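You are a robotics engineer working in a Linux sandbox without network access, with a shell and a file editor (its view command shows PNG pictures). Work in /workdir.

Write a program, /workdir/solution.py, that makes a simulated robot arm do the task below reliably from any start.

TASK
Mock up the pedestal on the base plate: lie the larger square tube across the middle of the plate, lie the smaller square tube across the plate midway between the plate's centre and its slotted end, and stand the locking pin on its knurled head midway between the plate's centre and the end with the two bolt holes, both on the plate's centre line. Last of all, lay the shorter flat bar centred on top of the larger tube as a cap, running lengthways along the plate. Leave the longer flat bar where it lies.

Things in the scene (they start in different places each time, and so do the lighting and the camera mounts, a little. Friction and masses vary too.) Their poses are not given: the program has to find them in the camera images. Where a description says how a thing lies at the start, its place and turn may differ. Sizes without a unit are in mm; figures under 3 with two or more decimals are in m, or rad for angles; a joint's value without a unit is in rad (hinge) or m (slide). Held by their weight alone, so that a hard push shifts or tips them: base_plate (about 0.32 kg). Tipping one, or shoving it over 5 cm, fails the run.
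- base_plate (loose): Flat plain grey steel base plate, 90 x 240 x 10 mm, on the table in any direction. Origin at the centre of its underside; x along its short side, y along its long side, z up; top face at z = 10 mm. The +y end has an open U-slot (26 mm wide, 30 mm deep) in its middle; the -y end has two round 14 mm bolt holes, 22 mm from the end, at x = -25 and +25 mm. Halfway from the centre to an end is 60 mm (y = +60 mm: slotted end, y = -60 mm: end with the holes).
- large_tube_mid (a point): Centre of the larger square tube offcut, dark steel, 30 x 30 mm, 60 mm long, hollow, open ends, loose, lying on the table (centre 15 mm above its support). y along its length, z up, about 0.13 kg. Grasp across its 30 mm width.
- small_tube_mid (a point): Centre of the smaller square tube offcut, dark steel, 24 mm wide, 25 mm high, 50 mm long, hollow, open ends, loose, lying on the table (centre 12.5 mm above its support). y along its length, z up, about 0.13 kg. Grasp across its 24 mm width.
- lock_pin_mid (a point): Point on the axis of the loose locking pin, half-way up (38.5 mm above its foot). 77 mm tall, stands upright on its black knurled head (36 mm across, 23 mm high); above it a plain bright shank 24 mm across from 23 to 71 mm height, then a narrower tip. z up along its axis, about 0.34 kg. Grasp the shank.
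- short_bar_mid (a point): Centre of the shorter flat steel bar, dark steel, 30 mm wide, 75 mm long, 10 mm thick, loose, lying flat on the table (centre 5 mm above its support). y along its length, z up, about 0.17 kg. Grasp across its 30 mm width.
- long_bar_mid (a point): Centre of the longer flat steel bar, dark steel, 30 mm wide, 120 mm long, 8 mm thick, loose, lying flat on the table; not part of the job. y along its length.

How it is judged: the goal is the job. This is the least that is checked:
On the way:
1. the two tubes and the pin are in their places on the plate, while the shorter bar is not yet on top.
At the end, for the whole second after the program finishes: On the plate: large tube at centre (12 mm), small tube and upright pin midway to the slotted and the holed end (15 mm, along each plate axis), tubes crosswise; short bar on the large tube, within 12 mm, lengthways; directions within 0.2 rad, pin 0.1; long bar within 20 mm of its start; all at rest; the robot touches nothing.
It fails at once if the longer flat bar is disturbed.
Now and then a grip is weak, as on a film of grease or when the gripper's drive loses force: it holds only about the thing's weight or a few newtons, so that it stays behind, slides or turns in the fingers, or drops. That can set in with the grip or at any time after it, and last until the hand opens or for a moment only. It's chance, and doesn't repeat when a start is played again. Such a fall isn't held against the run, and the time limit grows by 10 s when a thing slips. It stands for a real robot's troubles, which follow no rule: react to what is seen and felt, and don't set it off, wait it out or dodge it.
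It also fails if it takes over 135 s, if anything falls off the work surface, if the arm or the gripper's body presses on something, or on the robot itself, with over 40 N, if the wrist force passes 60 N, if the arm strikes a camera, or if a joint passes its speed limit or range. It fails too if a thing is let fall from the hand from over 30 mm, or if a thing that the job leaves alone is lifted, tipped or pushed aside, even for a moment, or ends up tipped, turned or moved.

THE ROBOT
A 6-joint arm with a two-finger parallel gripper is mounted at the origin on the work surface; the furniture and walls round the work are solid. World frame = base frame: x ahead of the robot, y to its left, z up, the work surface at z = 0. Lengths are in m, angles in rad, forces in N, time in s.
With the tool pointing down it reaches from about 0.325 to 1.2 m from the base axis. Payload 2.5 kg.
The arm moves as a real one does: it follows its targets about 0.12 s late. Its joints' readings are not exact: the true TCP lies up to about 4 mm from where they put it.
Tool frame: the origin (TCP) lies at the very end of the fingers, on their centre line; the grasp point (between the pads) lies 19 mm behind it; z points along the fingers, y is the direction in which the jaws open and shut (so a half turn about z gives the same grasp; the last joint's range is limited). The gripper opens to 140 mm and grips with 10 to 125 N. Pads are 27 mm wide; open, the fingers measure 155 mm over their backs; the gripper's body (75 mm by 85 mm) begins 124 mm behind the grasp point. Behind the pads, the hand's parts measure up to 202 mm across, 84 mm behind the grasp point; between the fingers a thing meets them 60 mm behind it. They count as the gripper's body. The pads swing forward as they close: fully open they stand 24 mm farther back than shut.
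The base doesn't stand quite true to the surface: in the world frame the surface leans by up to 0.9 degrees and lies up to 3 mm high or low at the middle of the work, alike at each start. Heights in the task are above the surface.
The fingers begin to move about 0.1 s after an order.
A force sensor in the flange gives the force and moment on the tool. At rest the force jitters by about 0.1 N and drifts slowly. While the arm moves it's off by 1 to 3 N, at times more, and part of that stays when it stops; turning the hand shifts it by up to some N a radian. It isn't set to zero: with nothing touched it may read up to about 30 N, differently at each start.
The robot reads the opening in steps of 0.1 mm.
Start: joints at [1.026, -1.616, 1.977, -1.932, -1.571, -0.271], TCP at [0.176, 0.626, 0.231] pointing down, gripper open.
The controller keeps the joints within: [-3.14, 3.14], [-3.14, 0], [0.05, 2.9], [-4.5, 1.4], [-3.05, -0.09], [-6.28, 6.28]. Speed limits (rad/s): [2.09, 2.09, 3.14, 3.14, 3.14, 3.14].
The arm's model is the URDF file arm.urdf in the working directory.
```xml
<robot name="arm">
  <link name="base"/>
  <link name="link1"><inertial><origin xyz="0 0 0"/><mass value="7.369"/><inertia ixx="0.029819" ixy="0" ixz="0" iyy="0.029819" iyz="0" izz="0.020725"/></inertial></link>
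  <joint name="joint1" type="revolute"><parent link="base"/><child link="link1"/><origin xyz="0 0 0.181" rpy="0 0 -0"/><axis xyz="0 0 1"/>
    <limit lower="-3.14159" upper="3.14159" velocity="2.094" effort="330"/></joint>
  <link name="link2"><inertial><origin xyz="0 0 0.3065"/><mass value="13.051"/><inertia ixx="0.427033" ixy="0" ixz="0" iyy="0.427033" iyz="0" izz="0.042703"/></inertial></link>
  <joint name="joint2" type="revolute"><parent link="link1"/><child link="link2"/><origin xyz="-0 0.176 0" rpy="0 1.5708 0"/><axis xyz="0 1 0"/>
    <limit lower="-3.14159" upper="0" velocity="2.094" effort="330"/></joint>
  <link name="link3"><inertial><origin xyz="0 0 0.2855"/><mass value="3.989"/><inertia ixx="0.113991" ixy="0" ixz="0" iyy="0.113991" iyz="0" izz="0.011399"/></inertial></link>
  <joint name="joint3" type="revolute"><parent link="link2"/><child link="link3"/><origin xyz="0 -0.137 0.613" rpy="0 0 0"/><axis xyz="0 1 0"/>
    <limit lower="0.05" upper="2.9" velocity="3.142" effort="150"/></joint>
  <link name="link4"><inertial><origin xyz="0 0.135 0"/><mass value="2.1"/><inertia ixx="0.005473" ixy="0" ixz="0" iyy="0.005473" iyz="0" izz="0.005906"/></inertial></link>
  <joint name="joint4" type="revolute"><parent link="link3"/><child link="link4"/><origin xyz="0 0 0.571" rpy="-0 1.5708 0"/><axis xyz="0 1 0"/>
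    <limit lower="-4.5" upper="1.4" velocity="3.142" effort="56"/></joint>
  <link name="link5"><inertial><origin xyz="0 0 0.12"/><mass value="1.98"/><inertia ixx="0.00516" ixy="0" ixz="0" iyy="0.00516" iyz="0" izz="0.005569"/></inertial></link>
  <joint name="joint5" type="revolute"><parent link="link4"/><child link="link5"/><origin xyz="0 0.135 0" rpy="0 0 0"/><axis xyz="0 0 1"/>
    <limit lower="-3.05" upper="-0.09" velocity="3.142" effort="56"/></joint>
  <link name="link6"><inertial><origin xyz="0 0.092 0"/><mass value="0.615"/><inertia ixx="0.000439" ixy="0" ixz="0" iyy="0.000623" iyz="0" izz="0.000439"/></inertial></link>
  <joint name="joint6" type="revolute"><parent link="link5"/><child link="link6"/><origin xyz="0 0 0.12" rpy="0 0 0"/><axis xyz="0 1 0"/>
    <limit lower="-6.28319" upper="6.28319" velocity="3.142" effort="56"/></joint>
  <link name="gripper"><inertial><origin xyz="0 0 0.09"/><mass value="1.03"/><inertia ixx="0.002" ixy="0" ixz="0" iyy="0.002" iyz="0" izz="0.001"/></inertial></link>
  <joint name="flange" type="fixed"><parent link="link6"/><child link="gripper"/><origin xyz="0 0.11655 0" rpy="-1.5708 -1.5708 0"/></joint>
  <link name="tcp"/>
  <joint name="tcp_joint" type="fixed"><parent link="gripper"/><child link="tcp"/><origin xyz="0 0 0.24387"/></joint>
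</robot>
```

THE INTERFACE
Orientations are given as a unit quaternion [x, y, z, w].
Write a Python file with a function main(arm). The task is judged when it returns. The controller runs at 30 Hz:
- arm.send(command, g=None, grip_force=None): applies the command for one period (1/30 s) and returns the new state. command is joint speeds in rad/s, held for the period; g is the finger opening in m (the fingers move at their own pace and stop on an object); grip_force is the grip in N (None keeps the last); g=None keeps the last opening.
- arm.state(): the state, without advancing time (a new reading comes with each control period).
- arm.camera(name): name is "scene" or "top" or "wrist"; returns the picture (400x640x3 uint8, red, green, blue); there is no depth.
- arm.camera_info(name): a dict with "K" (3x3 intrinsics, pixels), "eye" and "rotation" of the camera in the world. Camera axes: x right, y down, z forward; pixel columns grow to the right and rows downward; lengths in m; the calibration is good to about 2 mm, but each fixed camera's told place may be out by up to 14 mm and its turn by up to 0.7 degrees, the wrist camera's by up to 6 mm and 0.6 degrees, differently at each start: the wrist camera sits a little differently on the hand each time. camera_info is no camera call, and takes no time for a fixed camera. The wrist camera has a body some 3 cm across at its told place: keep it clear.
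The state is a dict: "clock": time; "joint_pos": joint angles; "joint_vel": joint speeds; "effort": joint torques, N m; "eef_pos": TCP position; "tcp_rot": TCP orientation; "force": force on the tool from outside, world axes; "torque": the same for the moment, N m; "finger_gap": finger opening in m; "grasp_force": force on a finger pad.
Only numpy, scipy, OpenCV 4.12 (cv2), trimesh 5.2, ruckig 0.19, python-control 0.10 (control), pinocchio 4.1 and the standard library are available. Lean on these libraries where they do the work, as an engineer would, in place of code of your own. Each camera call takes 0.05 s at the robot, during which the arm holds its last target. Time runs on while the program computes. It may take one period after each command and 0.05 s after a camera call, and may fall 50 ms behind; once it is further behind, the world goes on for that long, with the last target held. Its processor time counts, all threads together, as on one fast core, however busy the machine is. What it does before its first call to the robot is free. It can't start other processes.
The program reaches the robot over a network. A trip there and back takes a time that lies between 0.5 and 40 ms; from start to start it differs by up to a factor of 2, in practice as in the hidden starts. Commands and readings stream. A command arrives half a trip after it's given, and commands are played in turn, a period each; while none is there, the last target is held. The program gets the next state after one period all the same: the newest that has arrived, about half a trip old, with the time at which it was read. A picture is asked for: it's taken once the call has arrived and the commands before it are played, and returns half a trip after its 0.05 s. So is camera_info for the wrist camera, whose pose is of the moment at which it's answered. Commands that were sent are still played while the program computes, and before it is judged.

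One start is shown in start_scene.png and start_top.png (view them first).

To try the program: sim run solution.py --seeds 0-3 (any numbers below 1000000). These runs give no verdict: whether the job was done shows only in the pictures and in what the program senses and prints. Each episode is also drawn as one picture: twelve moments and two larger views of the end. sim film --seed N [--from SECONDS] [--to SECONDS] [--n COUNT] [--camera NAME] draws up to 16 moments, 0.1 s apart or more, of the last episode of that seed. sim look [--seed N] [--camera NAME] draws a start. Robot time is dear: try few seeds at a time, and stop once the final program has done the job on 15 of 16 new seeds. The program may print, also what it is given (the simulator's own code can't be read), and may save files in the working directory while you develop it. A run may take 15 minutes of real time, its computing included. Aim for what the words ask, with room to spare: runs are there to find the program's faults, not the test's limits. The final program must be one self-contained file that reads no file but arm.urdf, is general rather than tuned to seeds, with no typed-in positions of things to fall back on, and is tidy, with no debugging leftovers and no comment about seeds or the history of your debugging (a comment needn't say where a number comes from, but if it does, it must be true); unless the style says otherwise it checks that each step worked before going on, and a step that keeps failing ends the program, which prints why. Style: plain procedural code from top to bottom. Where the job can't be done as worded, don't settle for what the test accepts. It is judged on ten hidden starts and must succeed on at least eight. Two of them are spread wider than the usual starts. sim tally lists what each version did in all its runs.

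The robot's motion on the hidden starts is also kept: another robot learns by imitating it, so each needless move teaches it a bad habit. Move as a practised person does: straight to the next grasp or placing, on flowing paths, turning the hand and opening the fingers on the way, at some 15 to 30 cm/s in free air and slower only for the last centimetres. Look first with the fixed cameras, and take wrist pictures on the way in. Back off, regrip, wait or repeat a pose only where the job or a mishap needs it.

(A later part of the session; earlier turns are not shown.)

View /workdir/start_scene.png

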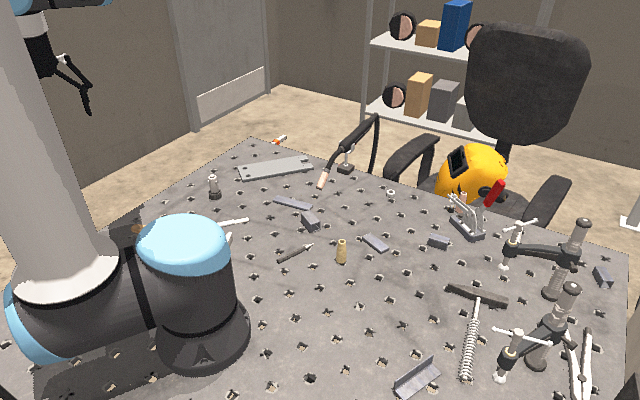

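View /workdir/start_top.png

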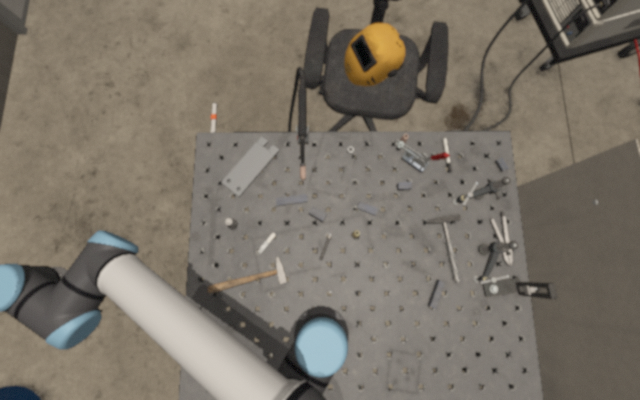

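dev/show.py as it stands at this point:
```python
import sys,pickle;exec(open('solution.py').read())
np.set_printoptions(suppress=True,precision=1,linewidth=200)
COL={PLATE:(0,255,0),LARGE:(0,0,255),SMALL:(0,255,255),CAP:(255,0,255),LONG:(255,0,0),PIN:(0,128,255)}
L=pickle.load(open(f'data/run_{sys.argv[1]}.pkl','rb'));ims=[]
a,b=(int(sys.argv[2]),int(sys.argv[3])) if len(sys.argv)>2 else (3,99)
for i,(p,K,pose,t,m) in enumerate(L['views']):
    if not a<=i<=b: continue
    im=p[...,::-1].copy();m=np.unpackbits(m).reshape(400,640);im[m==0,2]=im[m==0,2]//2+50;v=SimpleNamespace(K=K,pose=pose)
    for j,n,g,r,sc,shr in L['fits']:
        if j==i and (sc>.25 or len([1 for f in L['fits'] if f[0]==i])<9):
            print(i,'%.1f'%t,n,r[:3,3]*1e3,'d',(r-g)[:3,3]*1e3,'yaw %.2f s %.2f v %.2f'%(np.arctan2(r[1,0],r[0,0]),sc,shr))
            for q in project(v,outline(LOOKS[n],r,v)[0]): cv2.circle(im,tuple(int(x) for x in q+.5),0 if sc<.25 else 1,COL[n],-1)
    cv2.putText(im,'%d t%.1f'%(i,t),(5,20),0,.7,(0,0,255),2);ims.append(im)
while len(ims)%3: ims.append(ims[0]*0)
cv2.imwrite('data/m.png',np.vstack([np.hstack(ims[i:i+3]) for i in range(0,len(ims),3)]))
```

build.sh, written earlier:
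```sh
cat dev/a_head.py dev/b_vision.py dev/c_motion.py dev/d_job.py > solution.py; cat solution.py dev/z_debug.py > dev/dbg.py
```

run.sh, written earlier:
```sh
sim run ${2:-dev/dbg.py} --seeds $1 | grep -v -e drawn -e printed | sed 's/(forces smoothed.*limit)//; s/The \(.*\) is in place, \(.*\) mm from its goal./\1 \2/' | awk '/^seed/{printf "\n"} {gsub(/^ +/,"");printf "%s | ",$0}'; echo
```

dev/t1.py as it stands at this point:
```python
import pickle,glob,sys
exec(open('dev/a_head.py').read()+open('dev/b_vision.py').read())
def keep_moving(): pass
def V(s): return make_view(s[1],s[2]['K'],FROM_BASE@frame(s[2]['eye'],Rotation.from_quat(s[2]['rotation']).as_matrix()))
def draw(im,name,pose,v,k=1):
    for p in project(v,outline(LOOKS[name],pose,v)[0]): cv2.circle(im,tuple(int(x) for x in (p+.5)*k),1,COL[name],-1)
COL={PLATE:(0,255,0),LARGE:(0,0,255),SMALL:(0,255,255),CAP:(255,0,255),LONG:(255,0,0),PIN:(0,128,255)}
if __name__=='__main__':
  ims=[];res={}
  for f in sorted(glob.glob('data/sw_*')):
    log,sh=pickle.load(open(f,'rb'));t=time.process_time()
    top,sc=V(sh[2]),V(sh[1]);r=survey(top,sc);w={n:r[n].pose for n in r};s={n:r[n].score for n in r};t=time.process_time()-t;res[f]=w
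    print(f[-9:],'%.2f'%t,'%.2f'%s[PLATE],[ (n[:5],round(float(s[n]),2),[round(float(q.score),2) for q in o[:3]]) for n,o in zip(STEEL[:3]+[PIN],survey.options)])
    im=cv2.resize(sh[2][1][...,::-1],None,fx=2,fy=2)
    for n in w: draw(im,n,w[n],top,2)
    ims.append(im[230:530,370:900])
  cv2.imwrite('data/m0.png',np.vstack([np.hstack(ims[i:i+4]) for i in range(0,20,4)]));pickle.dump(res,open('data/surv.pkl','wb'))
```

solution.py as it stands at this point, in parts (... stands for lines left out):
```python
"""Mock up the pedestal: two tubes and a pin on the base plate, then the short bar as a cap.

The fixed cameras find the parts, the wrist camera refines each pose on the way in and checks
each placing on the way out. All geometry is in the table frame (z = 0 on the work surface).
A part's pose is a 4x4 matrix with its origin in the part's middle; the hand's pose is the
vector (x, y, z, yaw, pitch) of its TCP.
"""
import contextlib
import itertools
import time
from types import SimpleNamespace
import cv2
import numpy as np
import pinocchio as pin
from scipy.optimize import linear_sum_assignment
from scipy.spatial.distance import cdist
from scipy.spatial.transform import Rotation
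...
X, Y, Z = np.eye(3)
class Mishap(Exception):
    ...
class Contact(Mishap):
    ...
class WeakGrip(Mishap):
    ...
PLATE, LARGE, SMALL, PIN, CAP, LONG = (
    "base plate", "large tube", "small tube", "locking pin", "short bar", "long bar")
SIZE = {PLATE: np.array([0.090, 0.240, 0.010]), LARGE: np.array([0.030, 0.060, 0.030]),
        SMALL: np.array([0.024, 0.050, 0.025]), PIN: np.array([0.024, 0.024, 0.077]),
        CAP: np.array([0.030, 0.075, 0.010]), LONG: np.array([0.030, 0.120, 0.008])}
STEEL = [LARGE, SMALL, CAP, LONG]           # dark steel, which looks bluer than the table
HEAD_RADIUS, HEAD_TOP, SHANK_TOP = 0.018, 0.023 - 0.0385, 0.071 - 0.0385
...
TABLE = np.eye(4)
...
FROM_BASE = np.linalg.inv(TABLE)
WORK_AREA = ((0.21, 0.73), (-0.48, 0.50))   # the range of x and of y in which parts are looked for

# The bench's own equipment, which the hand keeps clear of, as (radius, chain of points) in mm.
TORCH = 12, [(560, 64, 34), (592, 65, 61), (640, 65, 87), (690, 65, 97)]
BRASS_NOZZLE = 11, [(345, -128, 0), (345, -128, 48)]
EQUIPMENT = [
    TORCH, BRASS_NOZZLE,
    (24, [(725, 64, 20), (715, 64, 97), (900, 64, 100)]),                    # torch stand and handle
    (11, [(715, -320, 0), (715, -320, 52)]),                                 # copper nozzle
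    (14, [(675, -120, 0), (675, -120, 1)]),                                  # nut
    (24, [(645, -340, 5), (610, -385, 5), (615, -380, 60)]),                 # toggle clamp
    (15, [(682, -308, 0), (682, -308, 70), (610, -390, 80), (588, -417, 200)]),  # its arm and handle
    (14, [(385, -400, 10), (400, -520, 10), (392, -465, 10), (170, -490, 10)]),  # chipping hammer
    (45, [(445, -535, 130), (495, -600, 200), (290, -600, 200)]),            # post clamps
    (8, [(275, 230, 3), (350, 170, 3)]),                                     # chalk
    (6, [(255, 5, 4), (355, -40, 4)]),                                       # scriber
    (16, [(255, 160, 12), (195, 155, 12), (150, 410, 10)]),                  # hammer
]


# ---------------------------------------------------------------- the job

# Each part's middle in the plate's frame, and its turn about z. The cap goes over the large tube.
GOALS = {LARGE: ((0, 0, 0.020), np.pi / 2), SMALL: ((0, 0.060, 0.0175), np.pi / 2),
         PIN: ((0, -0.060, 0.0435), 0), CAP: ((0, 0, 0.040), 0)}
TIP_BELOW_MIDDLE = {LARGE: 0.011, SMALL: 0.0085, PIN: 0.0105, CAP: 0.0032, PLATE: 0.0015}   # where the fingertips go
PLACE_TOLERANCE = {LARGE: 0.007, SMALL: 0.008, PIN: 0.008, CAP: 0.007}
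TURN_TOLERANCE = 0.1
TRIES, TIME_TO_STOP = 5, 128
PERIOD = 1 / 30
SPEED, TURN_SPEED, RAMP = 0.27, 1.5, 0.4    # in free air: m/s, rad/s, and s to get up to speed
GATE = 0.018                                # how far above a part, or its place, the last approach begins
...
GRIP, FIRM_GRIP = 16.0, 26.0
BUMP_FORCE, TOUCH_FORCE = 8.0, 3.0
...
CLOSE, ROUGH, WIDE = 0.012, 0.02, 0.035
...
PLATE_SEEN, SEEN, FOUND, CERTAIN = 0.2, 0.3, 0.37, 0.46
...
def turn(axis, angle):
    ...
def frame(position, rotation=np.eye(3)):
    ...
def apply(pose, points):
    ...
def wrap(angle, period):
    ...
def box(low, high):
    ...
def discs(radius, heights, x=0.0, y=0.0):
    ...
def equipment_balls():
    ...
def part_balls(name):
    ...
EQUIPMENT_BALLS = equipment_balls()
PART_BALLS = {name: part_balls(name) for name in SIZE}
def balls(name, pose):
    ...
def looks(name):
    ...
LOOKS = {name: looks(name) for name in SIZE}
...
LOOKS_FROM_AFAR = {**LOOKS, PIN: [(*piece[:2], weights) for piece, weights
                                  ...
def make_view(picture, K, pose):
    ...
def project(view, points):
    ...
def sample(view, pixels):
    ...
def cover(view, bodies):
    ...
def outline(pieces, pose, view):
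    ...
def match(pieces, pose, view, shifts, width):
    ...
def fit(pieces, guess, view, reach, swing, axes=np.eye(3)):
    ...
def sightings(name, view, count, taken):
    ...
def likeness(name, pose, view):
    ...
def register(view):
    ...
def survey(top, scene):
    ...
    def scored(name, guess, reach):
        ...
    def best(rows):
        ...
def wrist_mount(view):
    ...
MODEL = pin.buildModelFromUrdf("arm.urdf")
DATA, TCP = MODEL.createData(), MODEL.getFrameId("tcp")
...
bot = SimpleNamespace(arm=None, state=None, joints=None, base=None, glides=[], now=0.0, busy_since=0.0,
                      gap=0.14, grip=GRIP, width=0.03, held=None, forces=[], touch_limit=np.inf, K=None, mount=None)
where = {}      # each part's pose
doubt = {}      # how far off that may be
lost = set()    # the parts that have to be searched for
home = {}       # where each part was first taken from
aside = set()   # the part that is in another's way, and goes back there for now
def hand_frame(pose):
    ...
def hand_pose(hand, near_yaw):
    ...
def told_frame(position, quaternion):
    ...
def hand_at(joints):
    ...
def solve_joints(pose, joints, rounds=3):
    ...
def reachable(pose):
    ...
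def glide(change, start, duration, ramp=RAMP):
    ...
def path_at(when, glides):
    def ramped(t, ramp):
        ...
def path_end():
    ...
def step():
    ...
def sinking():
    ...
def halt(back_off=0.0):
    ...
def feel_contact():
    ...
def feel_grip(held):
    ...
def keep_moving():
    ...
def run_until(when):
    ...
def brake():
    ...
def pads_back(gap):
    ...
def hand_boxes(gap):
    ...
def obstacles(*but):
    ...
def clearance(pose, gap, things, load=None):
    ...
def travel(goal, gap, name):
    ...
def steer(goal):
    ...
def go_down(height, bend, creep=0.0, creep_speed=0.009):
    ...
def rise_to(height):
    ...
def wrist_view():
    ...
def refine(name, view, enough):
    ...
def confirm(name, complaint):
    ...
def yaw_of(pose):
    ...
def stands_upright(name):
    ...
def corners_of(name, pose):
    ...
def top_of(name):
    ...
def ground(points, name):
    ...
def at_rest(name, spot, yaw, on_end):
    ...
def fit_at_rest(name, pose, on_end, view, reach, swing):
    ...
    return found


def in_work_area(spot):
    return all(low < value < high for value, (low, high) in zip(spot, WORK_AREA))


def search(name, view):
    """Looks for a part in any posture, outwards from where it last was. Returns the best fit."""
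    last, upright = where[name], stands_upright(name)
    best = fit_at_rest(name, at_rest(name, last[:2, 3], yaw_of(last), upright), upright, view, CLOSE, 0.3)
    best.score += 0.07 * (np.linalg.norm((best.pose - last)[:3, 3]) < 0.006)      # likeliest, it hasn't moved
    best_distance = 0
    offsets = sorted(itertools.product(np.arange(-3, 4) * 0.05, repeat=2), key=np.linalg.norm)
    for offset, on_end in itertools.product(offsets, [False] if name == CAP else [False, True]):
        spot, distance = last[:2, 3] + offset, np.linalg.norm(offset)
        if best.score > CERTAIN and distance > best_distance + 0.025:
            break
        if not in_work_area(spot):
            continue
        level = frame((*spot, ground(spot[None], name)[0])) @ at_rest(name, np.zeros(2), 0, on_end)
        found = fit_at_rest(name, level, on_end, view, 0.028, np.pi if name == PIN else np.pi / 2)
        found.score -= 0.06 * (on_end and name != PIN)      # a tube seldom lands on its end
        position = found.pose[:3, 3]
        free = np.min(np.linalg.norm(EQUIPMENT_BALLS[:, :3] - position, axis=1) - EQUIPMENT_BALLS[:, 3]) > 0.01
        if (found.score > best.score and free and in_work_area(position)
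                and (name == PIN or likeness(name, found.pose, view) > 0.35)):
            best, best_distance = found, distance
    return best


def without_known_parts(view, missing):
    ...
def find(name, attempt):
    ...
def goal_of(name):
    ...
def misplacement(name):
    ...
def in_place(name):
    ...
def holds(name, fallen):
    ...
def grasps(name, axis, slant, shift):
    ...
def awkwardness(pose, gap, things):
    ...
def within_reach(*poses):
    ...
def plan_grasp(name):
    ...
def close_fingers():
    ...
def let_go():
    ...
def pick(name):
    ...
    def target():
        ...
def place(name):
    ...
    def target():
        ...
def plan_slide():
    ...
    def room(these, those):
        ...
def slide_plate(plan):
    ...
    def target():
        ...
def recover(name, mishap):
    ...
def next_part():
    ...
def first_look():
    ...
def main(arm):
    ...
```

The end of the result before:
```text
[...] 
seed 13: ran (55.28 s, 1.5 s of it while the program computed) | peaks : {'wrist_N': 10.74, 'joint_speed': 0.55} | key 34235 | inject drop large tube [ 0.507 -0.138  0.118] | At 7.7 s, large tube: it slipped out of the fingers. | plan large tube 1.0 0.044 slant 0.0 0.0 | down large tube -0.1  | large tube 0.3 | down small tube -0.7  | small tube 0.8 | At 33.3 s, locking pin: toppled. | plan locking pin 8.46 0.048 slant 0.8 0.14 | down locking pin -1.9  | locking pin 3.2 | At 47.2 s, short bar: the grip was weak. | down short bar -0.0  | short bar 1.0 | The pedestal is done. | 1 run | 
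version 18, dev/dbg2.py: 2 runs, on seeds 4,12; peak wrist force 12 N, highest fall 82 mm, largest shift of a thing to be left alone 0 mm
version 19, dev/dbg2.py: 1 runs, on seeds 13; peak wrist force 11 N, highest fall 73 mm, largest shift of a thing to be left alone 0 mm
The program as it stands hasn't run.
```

```bash
cd /workdir; ls -t pics | head -4; cp $(ls -t pics/film_*_4.png | head -1) data/a.png; python3 dev/show.py 33235 14 26
```

View /workdir/data/m.png

```text
film_79_13.png
film_78_12.png
film_78_4.png
part_1_328.png
14 33.2 short bar [ 559.7 -281.1    5. ] d [-1.5 -1.   0. ] yaw 1.59 s 0.53 v 1.00
15 38.8 base plate [608.9 307.9   5. ] d [1.3 2.4 0. ] yaw -2.61 s 0.44 v 0.99
15 38.8 large tube [608.9 308.7  25. ] d [2.7 2.4 0. ] yaw -1.02 s 0.49 v 1.00
15 38.8 locking pin [577.5 359.8  48.5] d [-0.3  2.   0. ] yaw 0.00 s 0.58 v 1.00
15 38.8 small tube [638.4 255.   22.5] d [2.7 1.4 0. ] yaw 2.09 s 0.57 v 1.00
15 38.8 short bar [600.9 310.4  15. ] d [-4.3 22.6  0. ] yaw -1.02 s 0.33 v 0.83
15 38.8 short bar [604.6 301.4  45. ] d [ 3.7 -9.   0. ] yaw -1.03 s 0.35 v 0.96
15 38.8 short bar [604.6 301.4  45. ] d [0. 0. 0.] yaw -1.03 s 0.35 v 0.96
15 38.8 short bar [600.8 310.2  15. ] d [ -4.4 -27.6   0. ] yaw -1.02 s 0.33 v 0.83
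15 38.8 short bar [604.5 301.2  45. ] d [ 3.7 -9.   0. ] yaw -1.03 s 0.35 v 0.97
15 38.8 short bar [604.7 301.5  45. ] d [0.2 0.2 0. ] yaw -1.03 s 0.35 v 0.96
15 38.8 short bar [522.4 206.6   5. ] d [ 17.2 -31.2   0. ] yaw 0.50 s 0.29 v 1.00
15 38.8 short bar [516.8 192.8   5. ] d [ -5.6 -13.9   0. ] yaw 0.51 s 0.34 v 1.00
15 38.8 short bar [516.8 192.8   5. ] d [0. 0. 0.] yaw 0.51 s 0.34 v 1.00
15 38.8 short bar [526.5 198.1   5. ] d [-28.6  10.2   0. ] yaw 0.48 s 0.30 v 1.00
15 38.8 short bar [516.4 193.    5. ] d [-10.2  -5.    0. ] yaw 0.53 s 0.34 v 1.00
15 38.8 short bar [516.4 193.    5. ] d [0. 0. 0.] yaw 0.53 s 0.34 v 1.00
15 38.8 short bar [510.8 189.9   5. ] d [5.6 2.  0. ] yaw 0.75 s 0.31 v 1.00
15 38.8 short bar [507.2 187.    5. ] d [-3.6 -2.9  0. ] yaw 0.55 s 0.34 v 1.00
15 38.8 short bar [507.2 187.3   5. ] d [0.  0.3 0. ] yaw 0.52 s 0.34 v 1.00
16 42.8 base plate [610.  307.9   5. ] d [1.1 0.  0. ] yaw -2.61 s 0.43 v 1.00
16 42.8 large tube [609.7 308.7  25. ] d [0.8 0.  0. ] yaw -1.04 s 0.48 v 1.00
16 42.8 locking pin [580.1 358.5  48.5] d [ 2.6 -1.3  0. ] yaw 0.00 s 0.49 v 1.00
16 42.8 small tube [639.5 255.   22.5] d [1.1 0.  0. ] yaw 2.08 s 0.62 v 1.00
16 42.8 short bar [604.2 305.4  15. ] d [-1.  17.6  0. ] yaw -1.03 s 0.38 v 0.83
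16 42.8 short bar [603.2 304.4  45. ] d [-1. -1.  0.] yaw -1.04 s 0.40 v 0.95
16 42.8 short bar [603.2 304.4  45. ] d [0. 0. 0.] yaw -1.04 s 0.40 v 0.95
16 42.8 short bar [614.4 311.2  15. ] d [  9.2 -26.7   0. ] yaw -1.04 s 0.38 v 0.83
16 42.8 short bar [603.  304.3  45. ] d [-11.3  -6.9   0. ] yaw -1.04 s 0.40 v 0.95
16 42.8 short bar [603.  304.3  45. ] d [0. 0. 0.] yaw -1.04 s 0.40 v 0.95
16 42.8 short bar [522.8 209.8   5. ] d [ 17.6 -28.    0. ] yaw 0.55 s 0.28 v 1.00
16 42.8 short bar [528.6 200.1   5. ] d [ 5.8 -9.7  0. ] yaw 0.56 s 0.30 v 1.00
16 42.8 short bar [528.6 200.1   5. ] d [0. 0. 0.] yaw 0.56 s 0.30 v 1.00
16 42.8 short bar [528.8 199.8   5. ] d [-26.4  12.    0. ] yaw 0.57 s 0.30 v 1.00
16 42.8 short bar [519.  193.7   5. ] d [-9.7 -6.2  0. ] yaw 0.56 s 0.31 v 1.00
16 42.8 short bar [519.  193.7   5. ] d [0. 0. 0.] yaw 0.56 s 0.31 v 1.00
16 42.8 short bar [508.5 186.4   5. ] d [ 3.4 -1.4  0. ] yaw 0.53 s 0.33 v 1.00
16 42.8 short bar [509.3 187.5   5. ] d [0.8 1.1 0. ] yaw 0.54 s 0.33 v 1.00
16 42.8 short bar [509.3 187.5   5. ] d [0. 0. 0.] yaw 0.54 s 0.33 v 1.00
16 42.8 short bar [475.3 198.1   5. ] d [20.2 10.2  0. ] yaw -1.17 s 0.26 v 1.00
16 42.8 short bar [475.3 198.1   5. ] d [0. 0. 0.] yaw -1.17 s 0.26 v 1.00
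16 42.8 short bar [475.3 198.1   5. ] d [0. 0. 0.] yaw -1.17 s 0.26 v 1.00
16 42.8 short bar [714.8 469.7   5. ] d [ 9.6 31.8  0. ] yaw -1.57 s 0.30 v 1.00
16 42.8 short bar [714.4 469.7   5. ] d [-0.3  0.   0. ] yaw -1.56 s 0.30 v 1.00
16 42.8 short bar [714.4 469.7   5. ] d [0. 0. 0.] yaw -1.56 s 0.30 v 1.00
17 47.1 short bar [602.1 301.   45. ] d [-1.1 -3.4  0. ] yaw -0.99 s 0.40 v 0.97
18 51.5 base plate [611.3 306.6   5. ] d [ 1.3 -1.3  0. ] yaw -2.61 s 0.44 v 0.95
18 51.5 large tube [611.1 307.2  25. ] d [ 1.4 -1.4  0. ] yaw -1.05 s 0.46 v 1.00
18 51.5 locking pin [579.9 358.5  48.5] d [-0.3  0.   0. ] yaw 0.00 s 0.55 v 1.00
18 51.5 small tube [641.2 254.   22.5] d [ 1.7 -1.   0. ] yaw 2.06 s 0.55 v 1.00
18 51.5 short bar [602.6 300.6  45. ] d [ 0.5 -0.4  0. ] yaw -1.04 s 0.42 v 0.84
18 51.5 short bar [602.6 300.6  45. ] d [0. 0. 0.] yaw -1.04 s 0.42 v 0.84
18 51.5 short bar [602.6 300.6  45. ] d [0. 0. 0.] yaw -1.04 s 0.42 v 0.84
18 51.5 short bar [602.6 300.6  45. ] d [ 0.5 -0.4  0. ] yaw -1.04 s 0.42 v 0.84
18 51.5 short bar [602.6 300.6  45. ] d [0. 0. 0.] yaw -1.04 s 0.42 v 0.84
18 51.5 short bar [602.6 300.6  45. ] d [0. 0. 0.] yaw -1.04 s 0.42 v 0.84
19 52.5 short bar [602.2 300.3  45. ] d [-0.4 -0.3  0. ] yaw -1.02 s 0.44 v 1.00
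20 57.0 base plate [611.6 305.5   5. ] d [ 0.3 -1.   0. ] yaw -2.61 s 0.45 v 1.00
20 57.0 large tube [611.5 305.5  25. ] d [ 0.4 -1.8  0. ] yaw -1.02 s 0.46 v 1.00
20 57.0 locking pin [580.9 356.8  48.5] d [ 1.  -1.7  0. ] yaw 0.00 s 0.46 v 1.00
20 57.0 small tube [641.5 252.5  22.5] d [ 0.3 -1.5  0. ] yaw 2.07 s 0.60 v 1.00
20 57.0 short bar [605.  300.7  45. ] d [2.7 0.4 0. ] yaw -1.02 s 0.39 v 0.96
20 57.0 short bar [605.  300.7  45. ] d [0. 0. 0.] yaw -1.02 s 0.39 v 0.96
20 57.0 short bar [605.  300.7  45. ] d [0. 0. 0.] yaw -1.02 s 0.39 v 0.96
20 57.0 short bar [617.9 308.4  45. ] d [15.7  8.1  0. ] yaw -1.02 s 0.35 v 0.82
20 57.0 short bar [604.9 300.5  45. ] d [-13.   -7.8   0. ] yaw -1.02 s 0.39 v 0.96
20 57.0 short bar [604.9 300.5  45. ] d [0. 0. 0.] yaw -1.02 s 0.39 v 0.96
20 57.0 short bar [488.5 215.6   5. ] d [-13.8 -34.7   0. ] yaw 0.65 s 0.27 v 0.24
20 57.0 short bar [499.9 199.4   5. ] d [ 11.4 -16.1   0. ] yaw 0.59 s 0.33 v 0.34
20 57.0 short bar [503.5 194.3   5. ] d [ 3.6 -5.1  0. ] yaw 0.55 s 0.38 v 0.38
20 57.0 short bar [518.1 177.4   5. ] d [-34.1 -22.8   0. ] yaw 0.67 s 0.26 v 0.41
20 57.0 short bar [509.6 184.    5. ] d [-8.5  6.5  0. ] yaw 0.53 s 0.44 v 0.37
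20 57.0 short bar [509.6 184.    5. ] d [0. 0. 0.] yaw 0.53 s 0.44 v 0.37
20 57.0 short bar [509.6 184.    5. ] d [  7.4 -16.3   0. ] yaw 0.53 s 0.44 v 0.37
20 57.0 short bar [509.3 183.7   5. ] d [-0.3 -0.3  0. ] yaw 0.54 s 0.44 v 0.34
20 57.0 short bar [509.3 183.7   5. ] d [0. 0. 0.] yaw 0.54 s 0.44 v 0.34
20 57.0 short bar [520.4 164.4   5. ] d [-31.8  14.1   0. ] yaw 0.46 s 0.27 v 0.31
20 57.0 short bar [513.3 178.1   5. ] d [-7.  13.8  0. ] yaw 0.50 s 0.36 v 0.35
20 57.0 short bar [509.6 183.9   5. ] d [-3.8  5.8  0. ] yaw 0.53 s 0.44 v 0.37
20 57.0 short bar [510.1 183.7   5. ] d [ 7.8 33.4  0. ] yaw 0.53 s 0.44 v 0.38
20 57.0 short bar [509.3 183.6   5. ] d [-0.8 -0.2  0. ] yaw 0.54 s 0.44 v 0.33
20 57.0 short bar [509.3 183.6   5. ] d [0. 0. 0.] yaw 0.54 s 0.44 v 0.33
20 57.0 short bar [716.6 466.9   5. ] d [14.4 16.6  0. ] yaw -1.55 s 0.29 v 1.00
20 57.0 short bar [716.6 466.9   5. ] d [0. 0. 0.] yaw -1.56 s 0.29 v 1.00
20 57.0 short bar [716.6 466.9   5. ] d [0. 0. 0.] yaw -1.56 s 0.29 v 1.00
21 60.6 short bar [603.1 300.7  45. ] d [-1.9  0.   0. ] yaw -1.03 s 0.44 v 1.00
```

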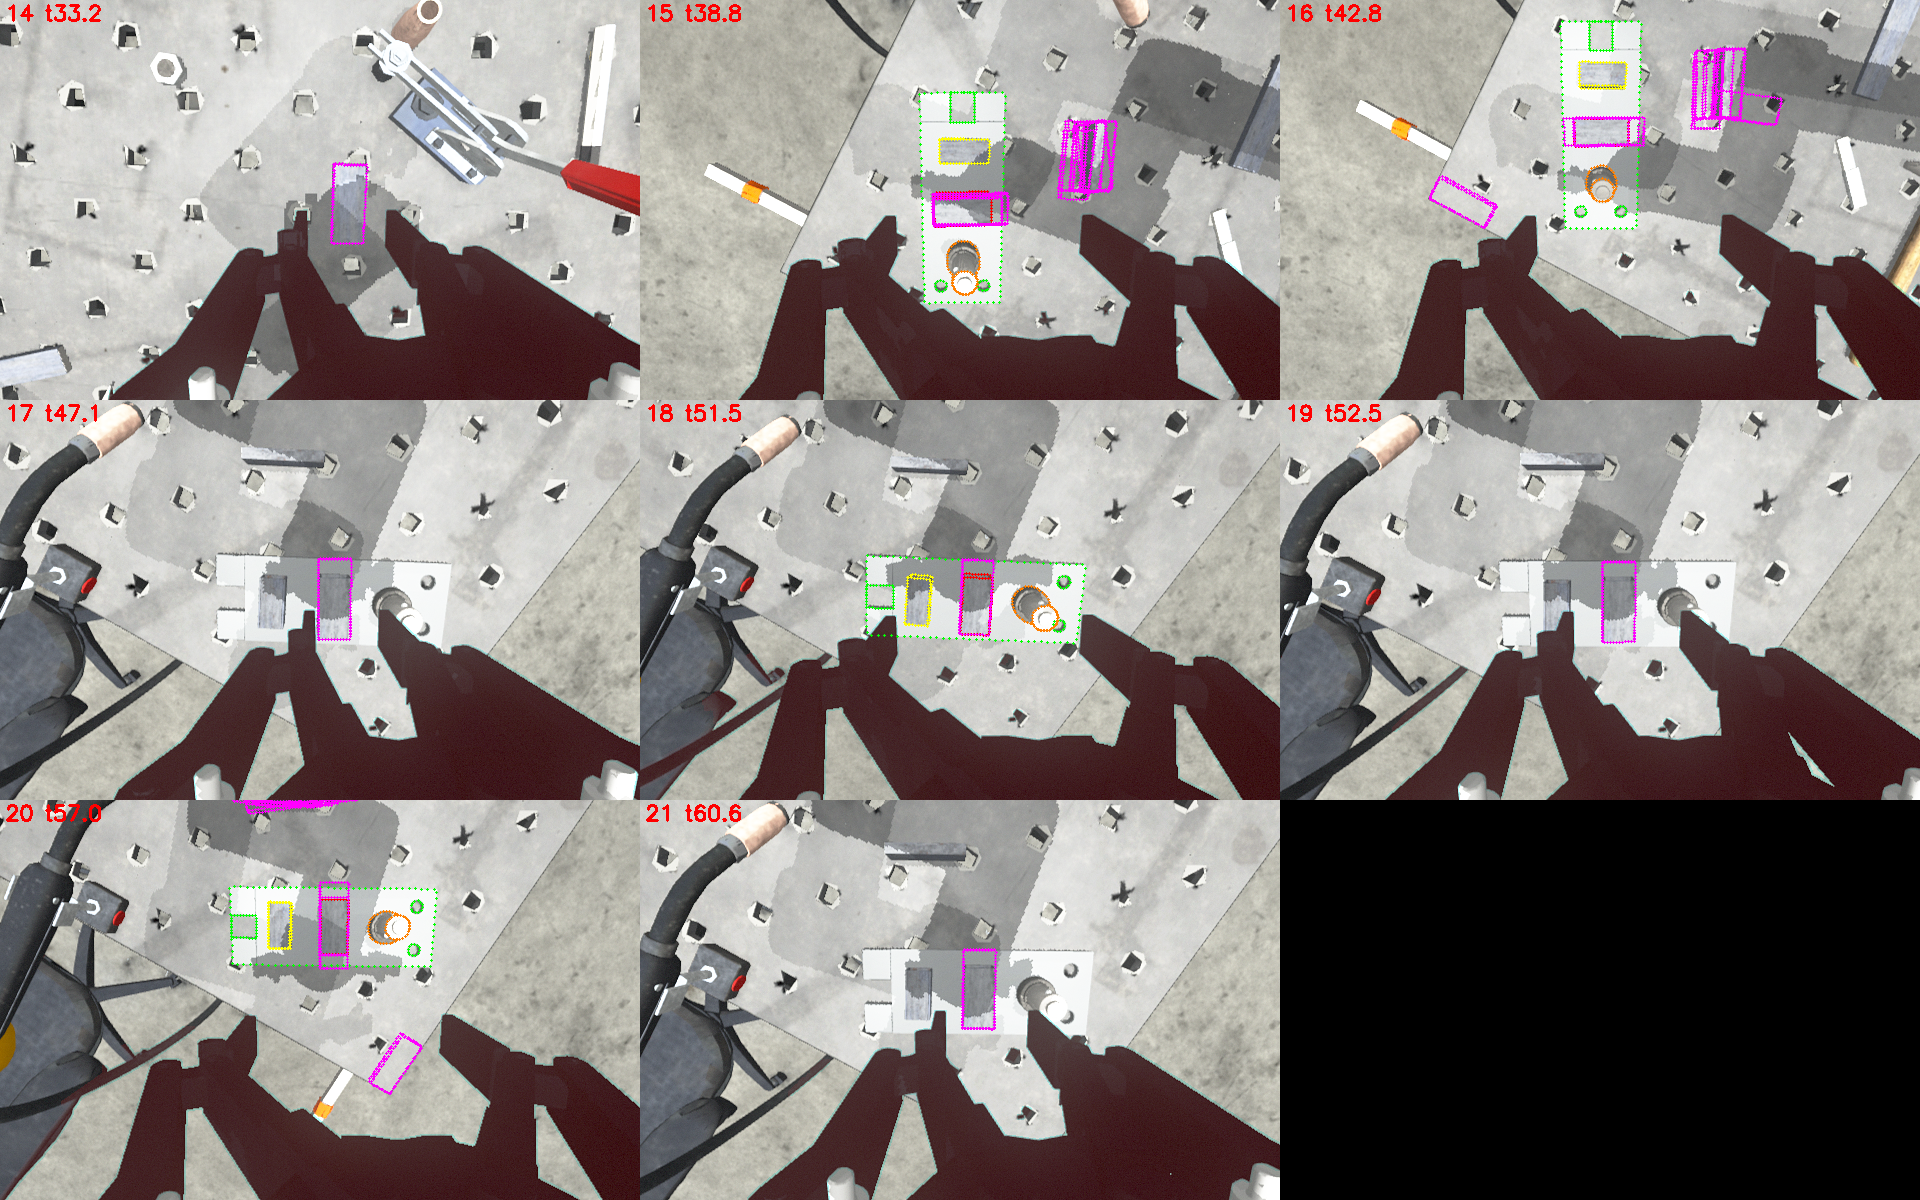

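```bash
cd /workdir; python3 - <<'E'
def sub(f,a,b):
    s=open(f).read();assert s.count(a)==1,(f,a);open(f,'w').write(s.replace(a,b))
h='dev/a_head.py';j='dev/d_job.py'
sub(j,'''        position = found.pose[:3, 3]
        free = np.min(np.linalg.norm(EQUIPMENT_BALLS[:, :3] - position, axis=1) - EQUIPMENT_BALLS[:, 3]) > 0.01
        if (found.score > best.score and free and in_work_area(position)
                and (name == PIN or likeness(name, found.pose, view) > 0.35)):
''','''        if found.score > best.score and plausible(name, found.pose, view):
''')
sub(j,'''def search(name, view):''','''def plausible(name, pose, view):
    """Whether a fit can be the lost part, and isn't a tool, a shadow or the large tube that looks like the bar."""
    position = pose[:3, 3]
    free = np.min(np.linalg.norm(EQUIPMENT_BALLS[:, :3] - position, axis=1) - EQUIPMENT_BALLS[:, 3]) > 0.01
    on_tube = np.linalg.inv(where[LARGE]) @ pose
    is_tube = name == CAP and np.hypot(*on_tube[:2, 3]) < 0.02 and abs(on_tube[1, 1]) > 0.95
    return free and in_work_area(position) and not is_tube and (name == PIN or likeness(name, pose, view) > 0.35)


def search(name, view):''')
sub(h,'''    (24, [(725, 64, 20), (715, 64, 97), (900, 64, 100)]),                    # torch''','''    (24, [(725, 64, 20), (715, 64, 97), (900, 64, 100)]),                    # torch''')
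sub(h,'''(12, x)''' if 0 else ''']


# ---------------------------------------------------------------- the job''',''']

# ---------------------------------------------------------------- the job''')
sub(h,'''each placing on the way out. All geometry''','''each placing on the way out. Where the welding torch overhangs a part's place, the plate is
first drawn clear of it.

All geometry''')
E
sh dev/build.sh; sed -n 1,12p solution.py; wc -l solution.py; awk 'length>120{print FILENAME": "FNR" "length}' solution.py; python3 -m pyflakes solution.py 2>&1 | head; python3 - <<'E'
import ast,re
s=open('/workdir/solution.py').read();t=ast.parse(s)
names=set()
for n in t.body:
    if isinstance(n,(ast.FunctionDef,ast.ClassDef)):names.add(n.name)
    if isinstance(n,ast.Assign):
        names|={x.id for tg in n.targets for x in ast.walk(tg) if isinstance(x,ast.Name)}
    if isinstance(n,(ast.Import,ast.ImportFrom)):names|={a.asname or a.name for a in n.names}
print([n for n in names if len(re.findall(r'\b'+n+r'\b',s))<2])
for f in t.body:
    if isinstance(f,ast.FunctionDef):
        st={x.id for x in ast.walk(f) if isinstance(x,ast.Name) and isinstance(x.ctx,ast.Store)}|{a.arg for a in f.args.args}
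        ld={x.id for x in ast.walk(f) if isinstance(x,ast.Name) and isinstance(x.ctx,ast.Load)}
        if st-ld-{'_'}:print(f.name,st-ld)
E
grep -n -B3 -A2 '^# -----' solution.py | head -90; grep -n -i -e seed -e debug solution.py
```

```text
"""Mock up the pedestal: two tubes and a pin on the base plate, then the short bar as a cap.

The fixed cameras find the parts, the wrist camera refines each pose on the way in and checks
each placing on the way out. Where the welding torch overhangs a part's place, the plate is
first drawn clear of it.

All geometry is in the table frame (z = 0 on the work surface).
A part's pose is a 4x4 matrix with its origin in the part's middle; the hand's pose is the
vector (x, y, z, yaw, pitch) of its TCP.
"""
import contextlib
import itertools
1120 solution.py
['main']
36-    """The part began to slip as it was lifted."""
37-
38-
39:# ---------------------------------------------------------------- the parts
40-
41-PLATE, LARGE, SMALL, PIN, CAP, LONG = (
--
46-STEEL = [LARGE, SMALL, CAP, LONG]           # dark steel, which looks bluer than the table
47-HEAD_RADIUS, HEAD_TOP, SHANK_TOP = 0.018, 0.023 - 0.0385, 0.071 - 0.0385
48-
49:# ---------------------------------------------------------------- the cell
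50-
51-# The work surface in the robot's frame, measured by touching it with the fingertips.
--
72-    (16, [(255, 160, 12), (195, 155, 12), (150, 410, 10)]),                  # hammer
73-]
74-
75:# ---------------------------------------------------------------- the job
76-
77-# Each part's middle in the plate's frame, and its turn about z. The cap goes over the large tube.
--
93-CLOSE, ROUGH, WIDE = 0.012, 0.02, 0.035
94-# Scores of a fit: enough for the plate, for a part where it is expected, for one that has moved, and beyond doubt.
95-PLATE_SEEN, SEEN, FOUND, CERTAIN = 0.2, 0.3, 0.37, 0.46
96:# ---------------------------------------------------------------- geometry
97-
98-def turn(axis, angle):
--
146-    return np.c_[apply(pose, PART_BALLS[name][:, :3]), PART_BALLS[name][:, 3]]
147-
148-
149:# ---------------------------------------------------------------- vision
150-
151-def looks(name):
--
379-    return frame(eye, roll @ view.pose[:3, :3])
380-
381-
382:# ---------------------------------------------------------------- motion
383-
384-MODEL = pin.buildModelFromUrdf("arm.urdf")
--
637-        bot.glides.append(glide((0, 0, rise), bot.now, RAMP + max(rise / 0.15, 0.4)))
638-
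639-
640:# ---------------------------------------------------------------- looking from the wrist
641-
642-def wrist_view():
--
805-        lost.remove(clearest)
806-
807-
808:# ---------------------------------------------------------------- picking and placing
809-
810-def goal_of(name):
```

```bash
cd /workdir; printf '\n\n' >> dev/a_head.py; sh dev/build.sh; sed -n 93,100p solution.py; sh dev/run.sh 200-203 solution.py
```

```text
CLOSE, ROUGH, WIDE = 0.012, 0.02, 0.035
# Scores of a fit: enough for the plate, for a part where it is expected, for one that has moved, and beyond doubt.
PLATE_SEEN, SEEN, FOUND, CERTAIN = 0.2, 0.3, 0.37, 0.46


# ---------------------------------------------------------------- geometry

def turn(axis, angle):

seed 200: ran (30.82 s, 0.4 s of it while the program computed) | peaks : {'wrist_N': 14.47, 'joint_speed': 0.4} | large tube 0.3 | small tube 1.6 | locking pin 1.2 | short bar 1.0 | The pedestal is done. | 
seed 201: ran (30.87 s, 0.54 s of it while the program computed) | peaks : {'wrist_N': 13.37, 'joint_speed': 0.53} | large tube 0.4 | small tube 1.0 | locking pin 0.3 | short bar 0.7 | The pedestal is done. | 
seed 202: ran (35.54 s, 0.67 s of it while the program computed) | peaks : {'wrist_N': 15.79, 'joint_speed': 0.35} | large tube 1.0 | small tube 1.3 | At 19.3 s, locking pin: the grip was weak. | locking pin 0.7 | short bar 0.6 | The pedestal is done. | 
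seed 203: ran (39.02 s, 0.79 s of it while the program computed) | peaks : {'wrist_N': 10.99, 'joint_speed': 0.43} | large tube 0.3 | small tube 0.7 | At 20.9 s, locking pin: the grip was weak. | locking pin 0.5 | At 30.2 s, short bar: the grip was weak. | short bar 1.3 | The pedestal is done. | 4 run |
```

```bash
cd /workdir; sh dev/run.sh 204-209 solution.py
```

```text

seed 204: ran (29.02 s, 0.66 s of it while the program computed) | peaks : {'wrist_N': 12.7, 'joint_speed': 0.26} | large tube 1.4 | small tube 1.2 | locking pin 1.1 | short bar 0.8 | The pedestal is done. | 
seed 205: ran (34.17 s, 0.62 s of it while the program computed) | peaks : {'wrist_N': 27.27, 'joint_speed': 0.34} | At 5.9 s, large tube: the grip was weak. | large tube 0.4 | small tube 0.5 | locking pin 0.5 | short bar 1.0 | The pedestal is done. | 
seed 206: ran (30.72 s, 0.59 s of it while the program computed) | peaks : {'wrist_N': 10.82, 'joint_speed': 0.44} | large tube 0.7 | small tube 0.8 | locking pin 0.7 | short bar 0.8 | The pedestal is done. | 
seed 207: ran (33.57 s, 0.65 s of it while the program computed) | peaks : {'wrist_N': 11.72, 'joint_speed': 0.5} | large tube 1.9 | small tube 0.3 | At 17.4 s, locking pin: the grip was weak. | locking pin 0.7 | At 26.0 s, short bar: the grip was weak. | short bar 0.8 | The pedestal is done. | 
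seed 208: ran (35.18 s, 0.68 s of it while the program computed) | peaks : {'wrist_N': 22.7, 'joint_speed': 0.4} | large tube 0.3 | small tube 0.7 | locking pin 1.0 | At 27.8 s, short bar: the grip was weak. | short bar 0.5 | The pedestal is done. | 
seed 209: ran (31.01 s, 0.57 s of it while the program computed) | peaks : {'wrist_N': 13.84, 'joint_speed': 0.64} | large tube 0.4 | small tube 0.4 | locking pin 0.5 | short bar 0.4 | The pedestal is done. | 6 run |
```

```bash
cd /workdir; sh dev/run.sh 210-215 solution.py; sim tally | tail -3; python3 - <<'E'
import cv2,glob,os,numpy as np
T=[]
for s in range(200,216):
    f=max(glob.glob(f'pics/film_*_{s}.png'),key=os.path.getmtime);im=cv2.imread(f)[675:,:600]
    im=cv2.resize(im[20:420,120:520],(400,400));cv2.putText(im,str(s),(5,25),0,.8,(0,255,255),2);T.append(im)
cv2.imwrite('data/a.png',np.vstack([np.hstack(T[i:i+4]) for i in range(0,16,4)]))
E
```

View /workdir/data/a.png

```text

seed 210: ran (28.97 s, 0.61 s of it while the program computed) | peaks : {'wrist_N': 14.44, 'joint_speed': 0.54} | large tube 1.8 | small tube 0.4 | locking pin 0.4 | short bar 0.4 | The pedestal is done. | 
seed 211: ran (30.02 s, 0.57 s of it while the program computed) | peaks : {'wrist_N': 11.49, 'joint_speed': 0.54} | large tube 1.2 | small tube 0.8 | locking pin 1.1 | short bar 0.5 | The pedestal is done. | 
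seed 212: ran (29.79 s, 0.6 s of it while the program computed) | peaks : {'wrist_N': 16.28, 'joint_speed': 0.63} | large tube 1.2 | small tube 0.9 | locking pin 1.7 | short bar 1.3 | The pedestal is done. | 
seed 213: ran (30.07 s, 0.58 s of it while the program computed) | peaks : {'wrist_N': 12.25, 'joint_speed': 0.42} | large tube 1.5 | small tube 0.8 | locking pin 0.6 | short bar 0.8 | The pedestal is done. | 
seed 214: ran (34.57 s, 0.59 s of it while the program computed) | peaks : {'wrist_N': 13.2, 'joint_speed': 0.41} | large tube 1.1 | At 13.3 s, small tube: the grip was weak. | small tube 1.3 | locking pin 0.8 | short bar 0.8 | The pedestal is done. | 
seed 215: ran (29.69 s, 0.6 s of it while the program computed) | peaks : {'wrist_N': 14.07, 'joint_speed': 0.48} | large tube 0.4 | small tube 0.4 | locking pin 0.7 | short bar 0.8 | The pedestal is done. | 6 run | 
version 18, dev/dbg2.py: 2 runs, on seeds 4,12; peak wrist force 12 N, highest fall 82 mm, largest shift of a thing to be left alone 0 mm
version 19, dev/dbg2.py: 1 runs, on seeds 13; peak wrist force 11 N, highest fall 73 mm, largest shift of a thing to be left alone 0 mm
version 20, solution.py as it stands: 16 runs, on seeds 200-215; peak wrist force 27 N, highest fall 5 mm, largest shift of a thing to be left alone 0 mm
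```

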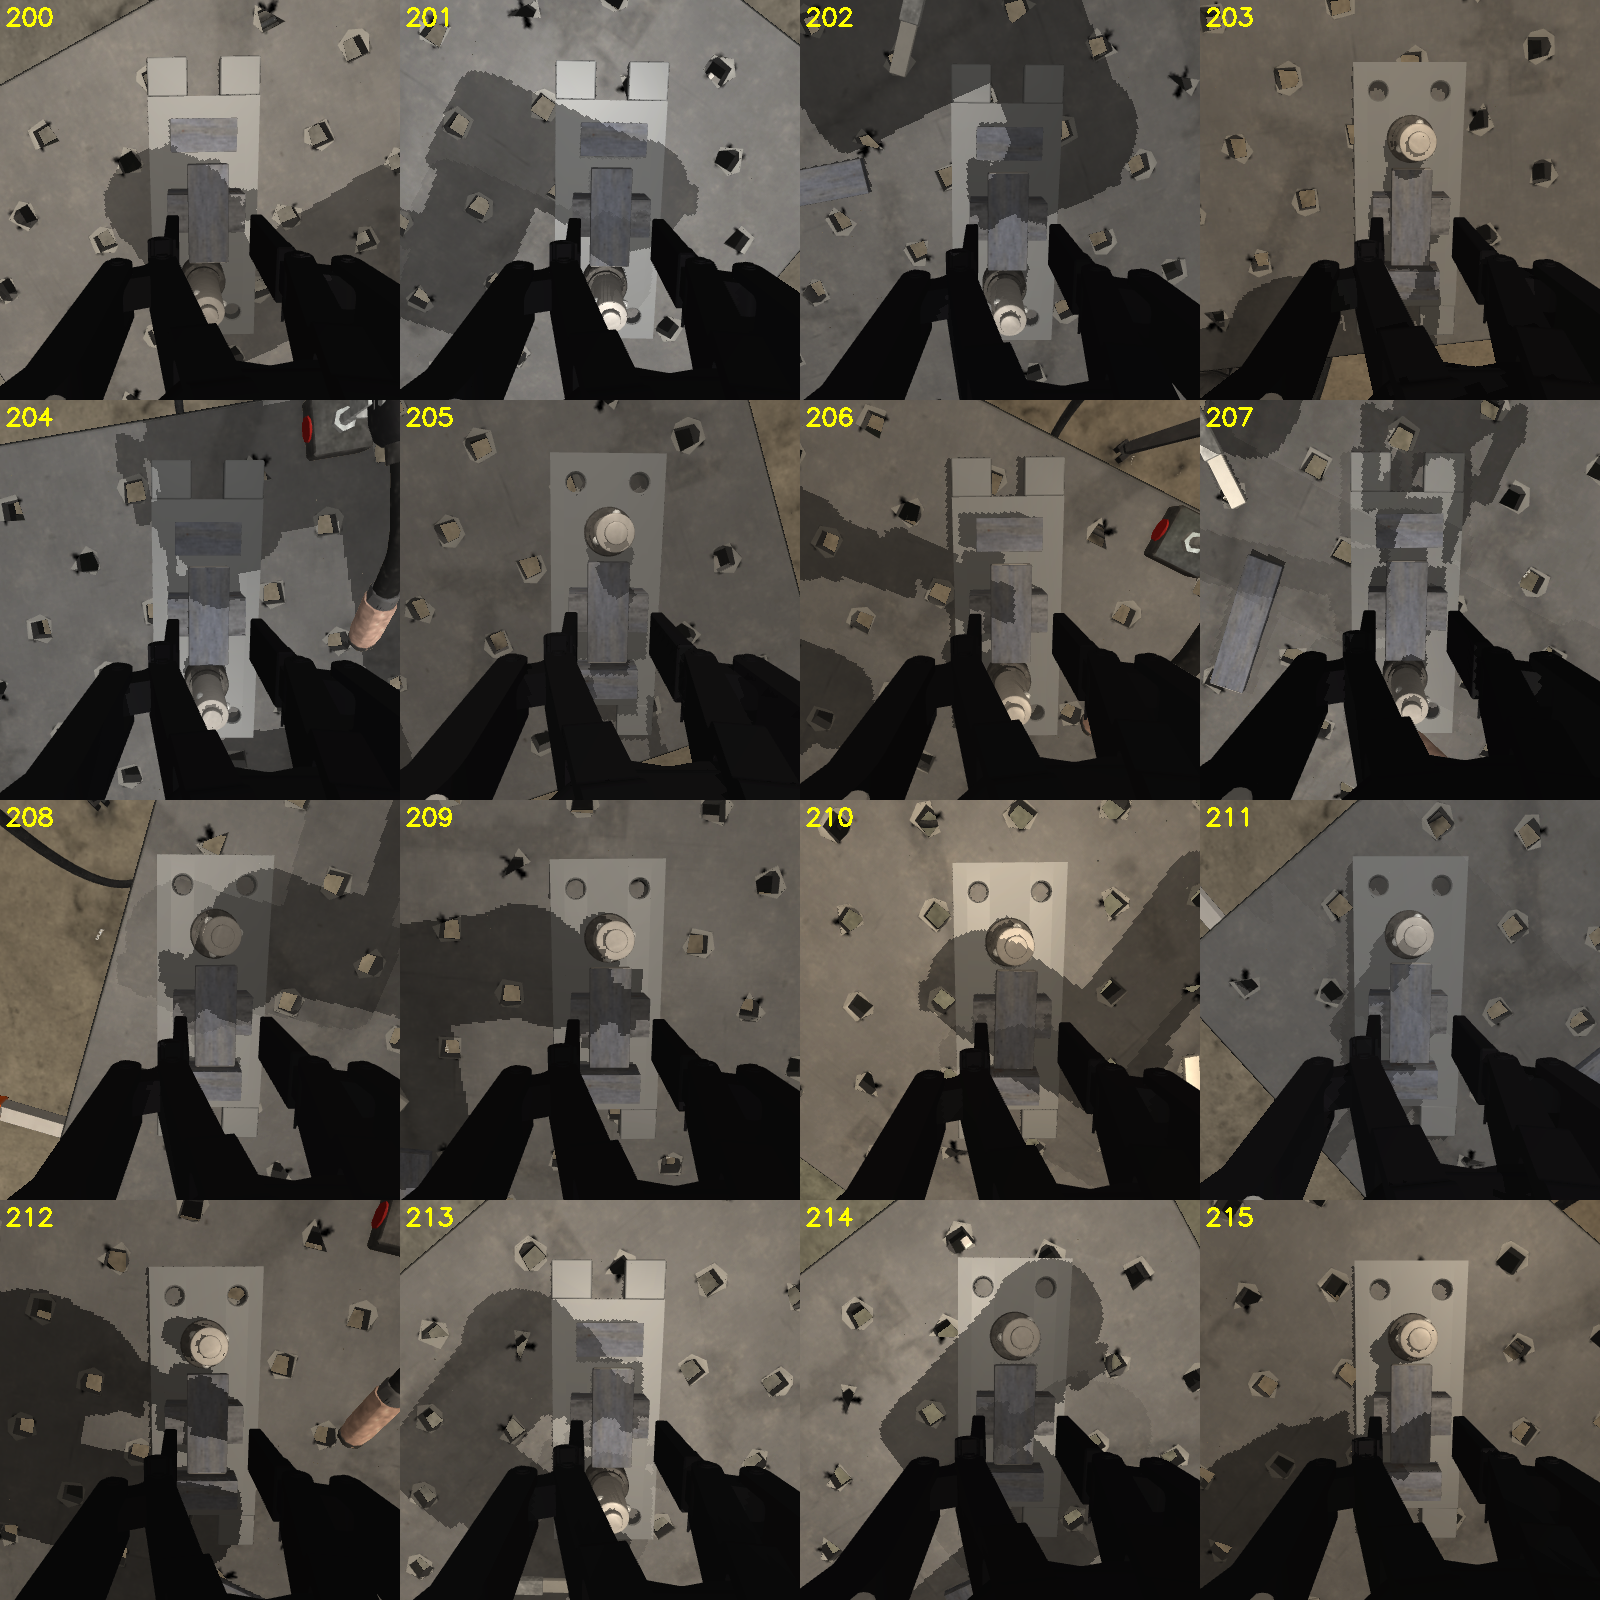

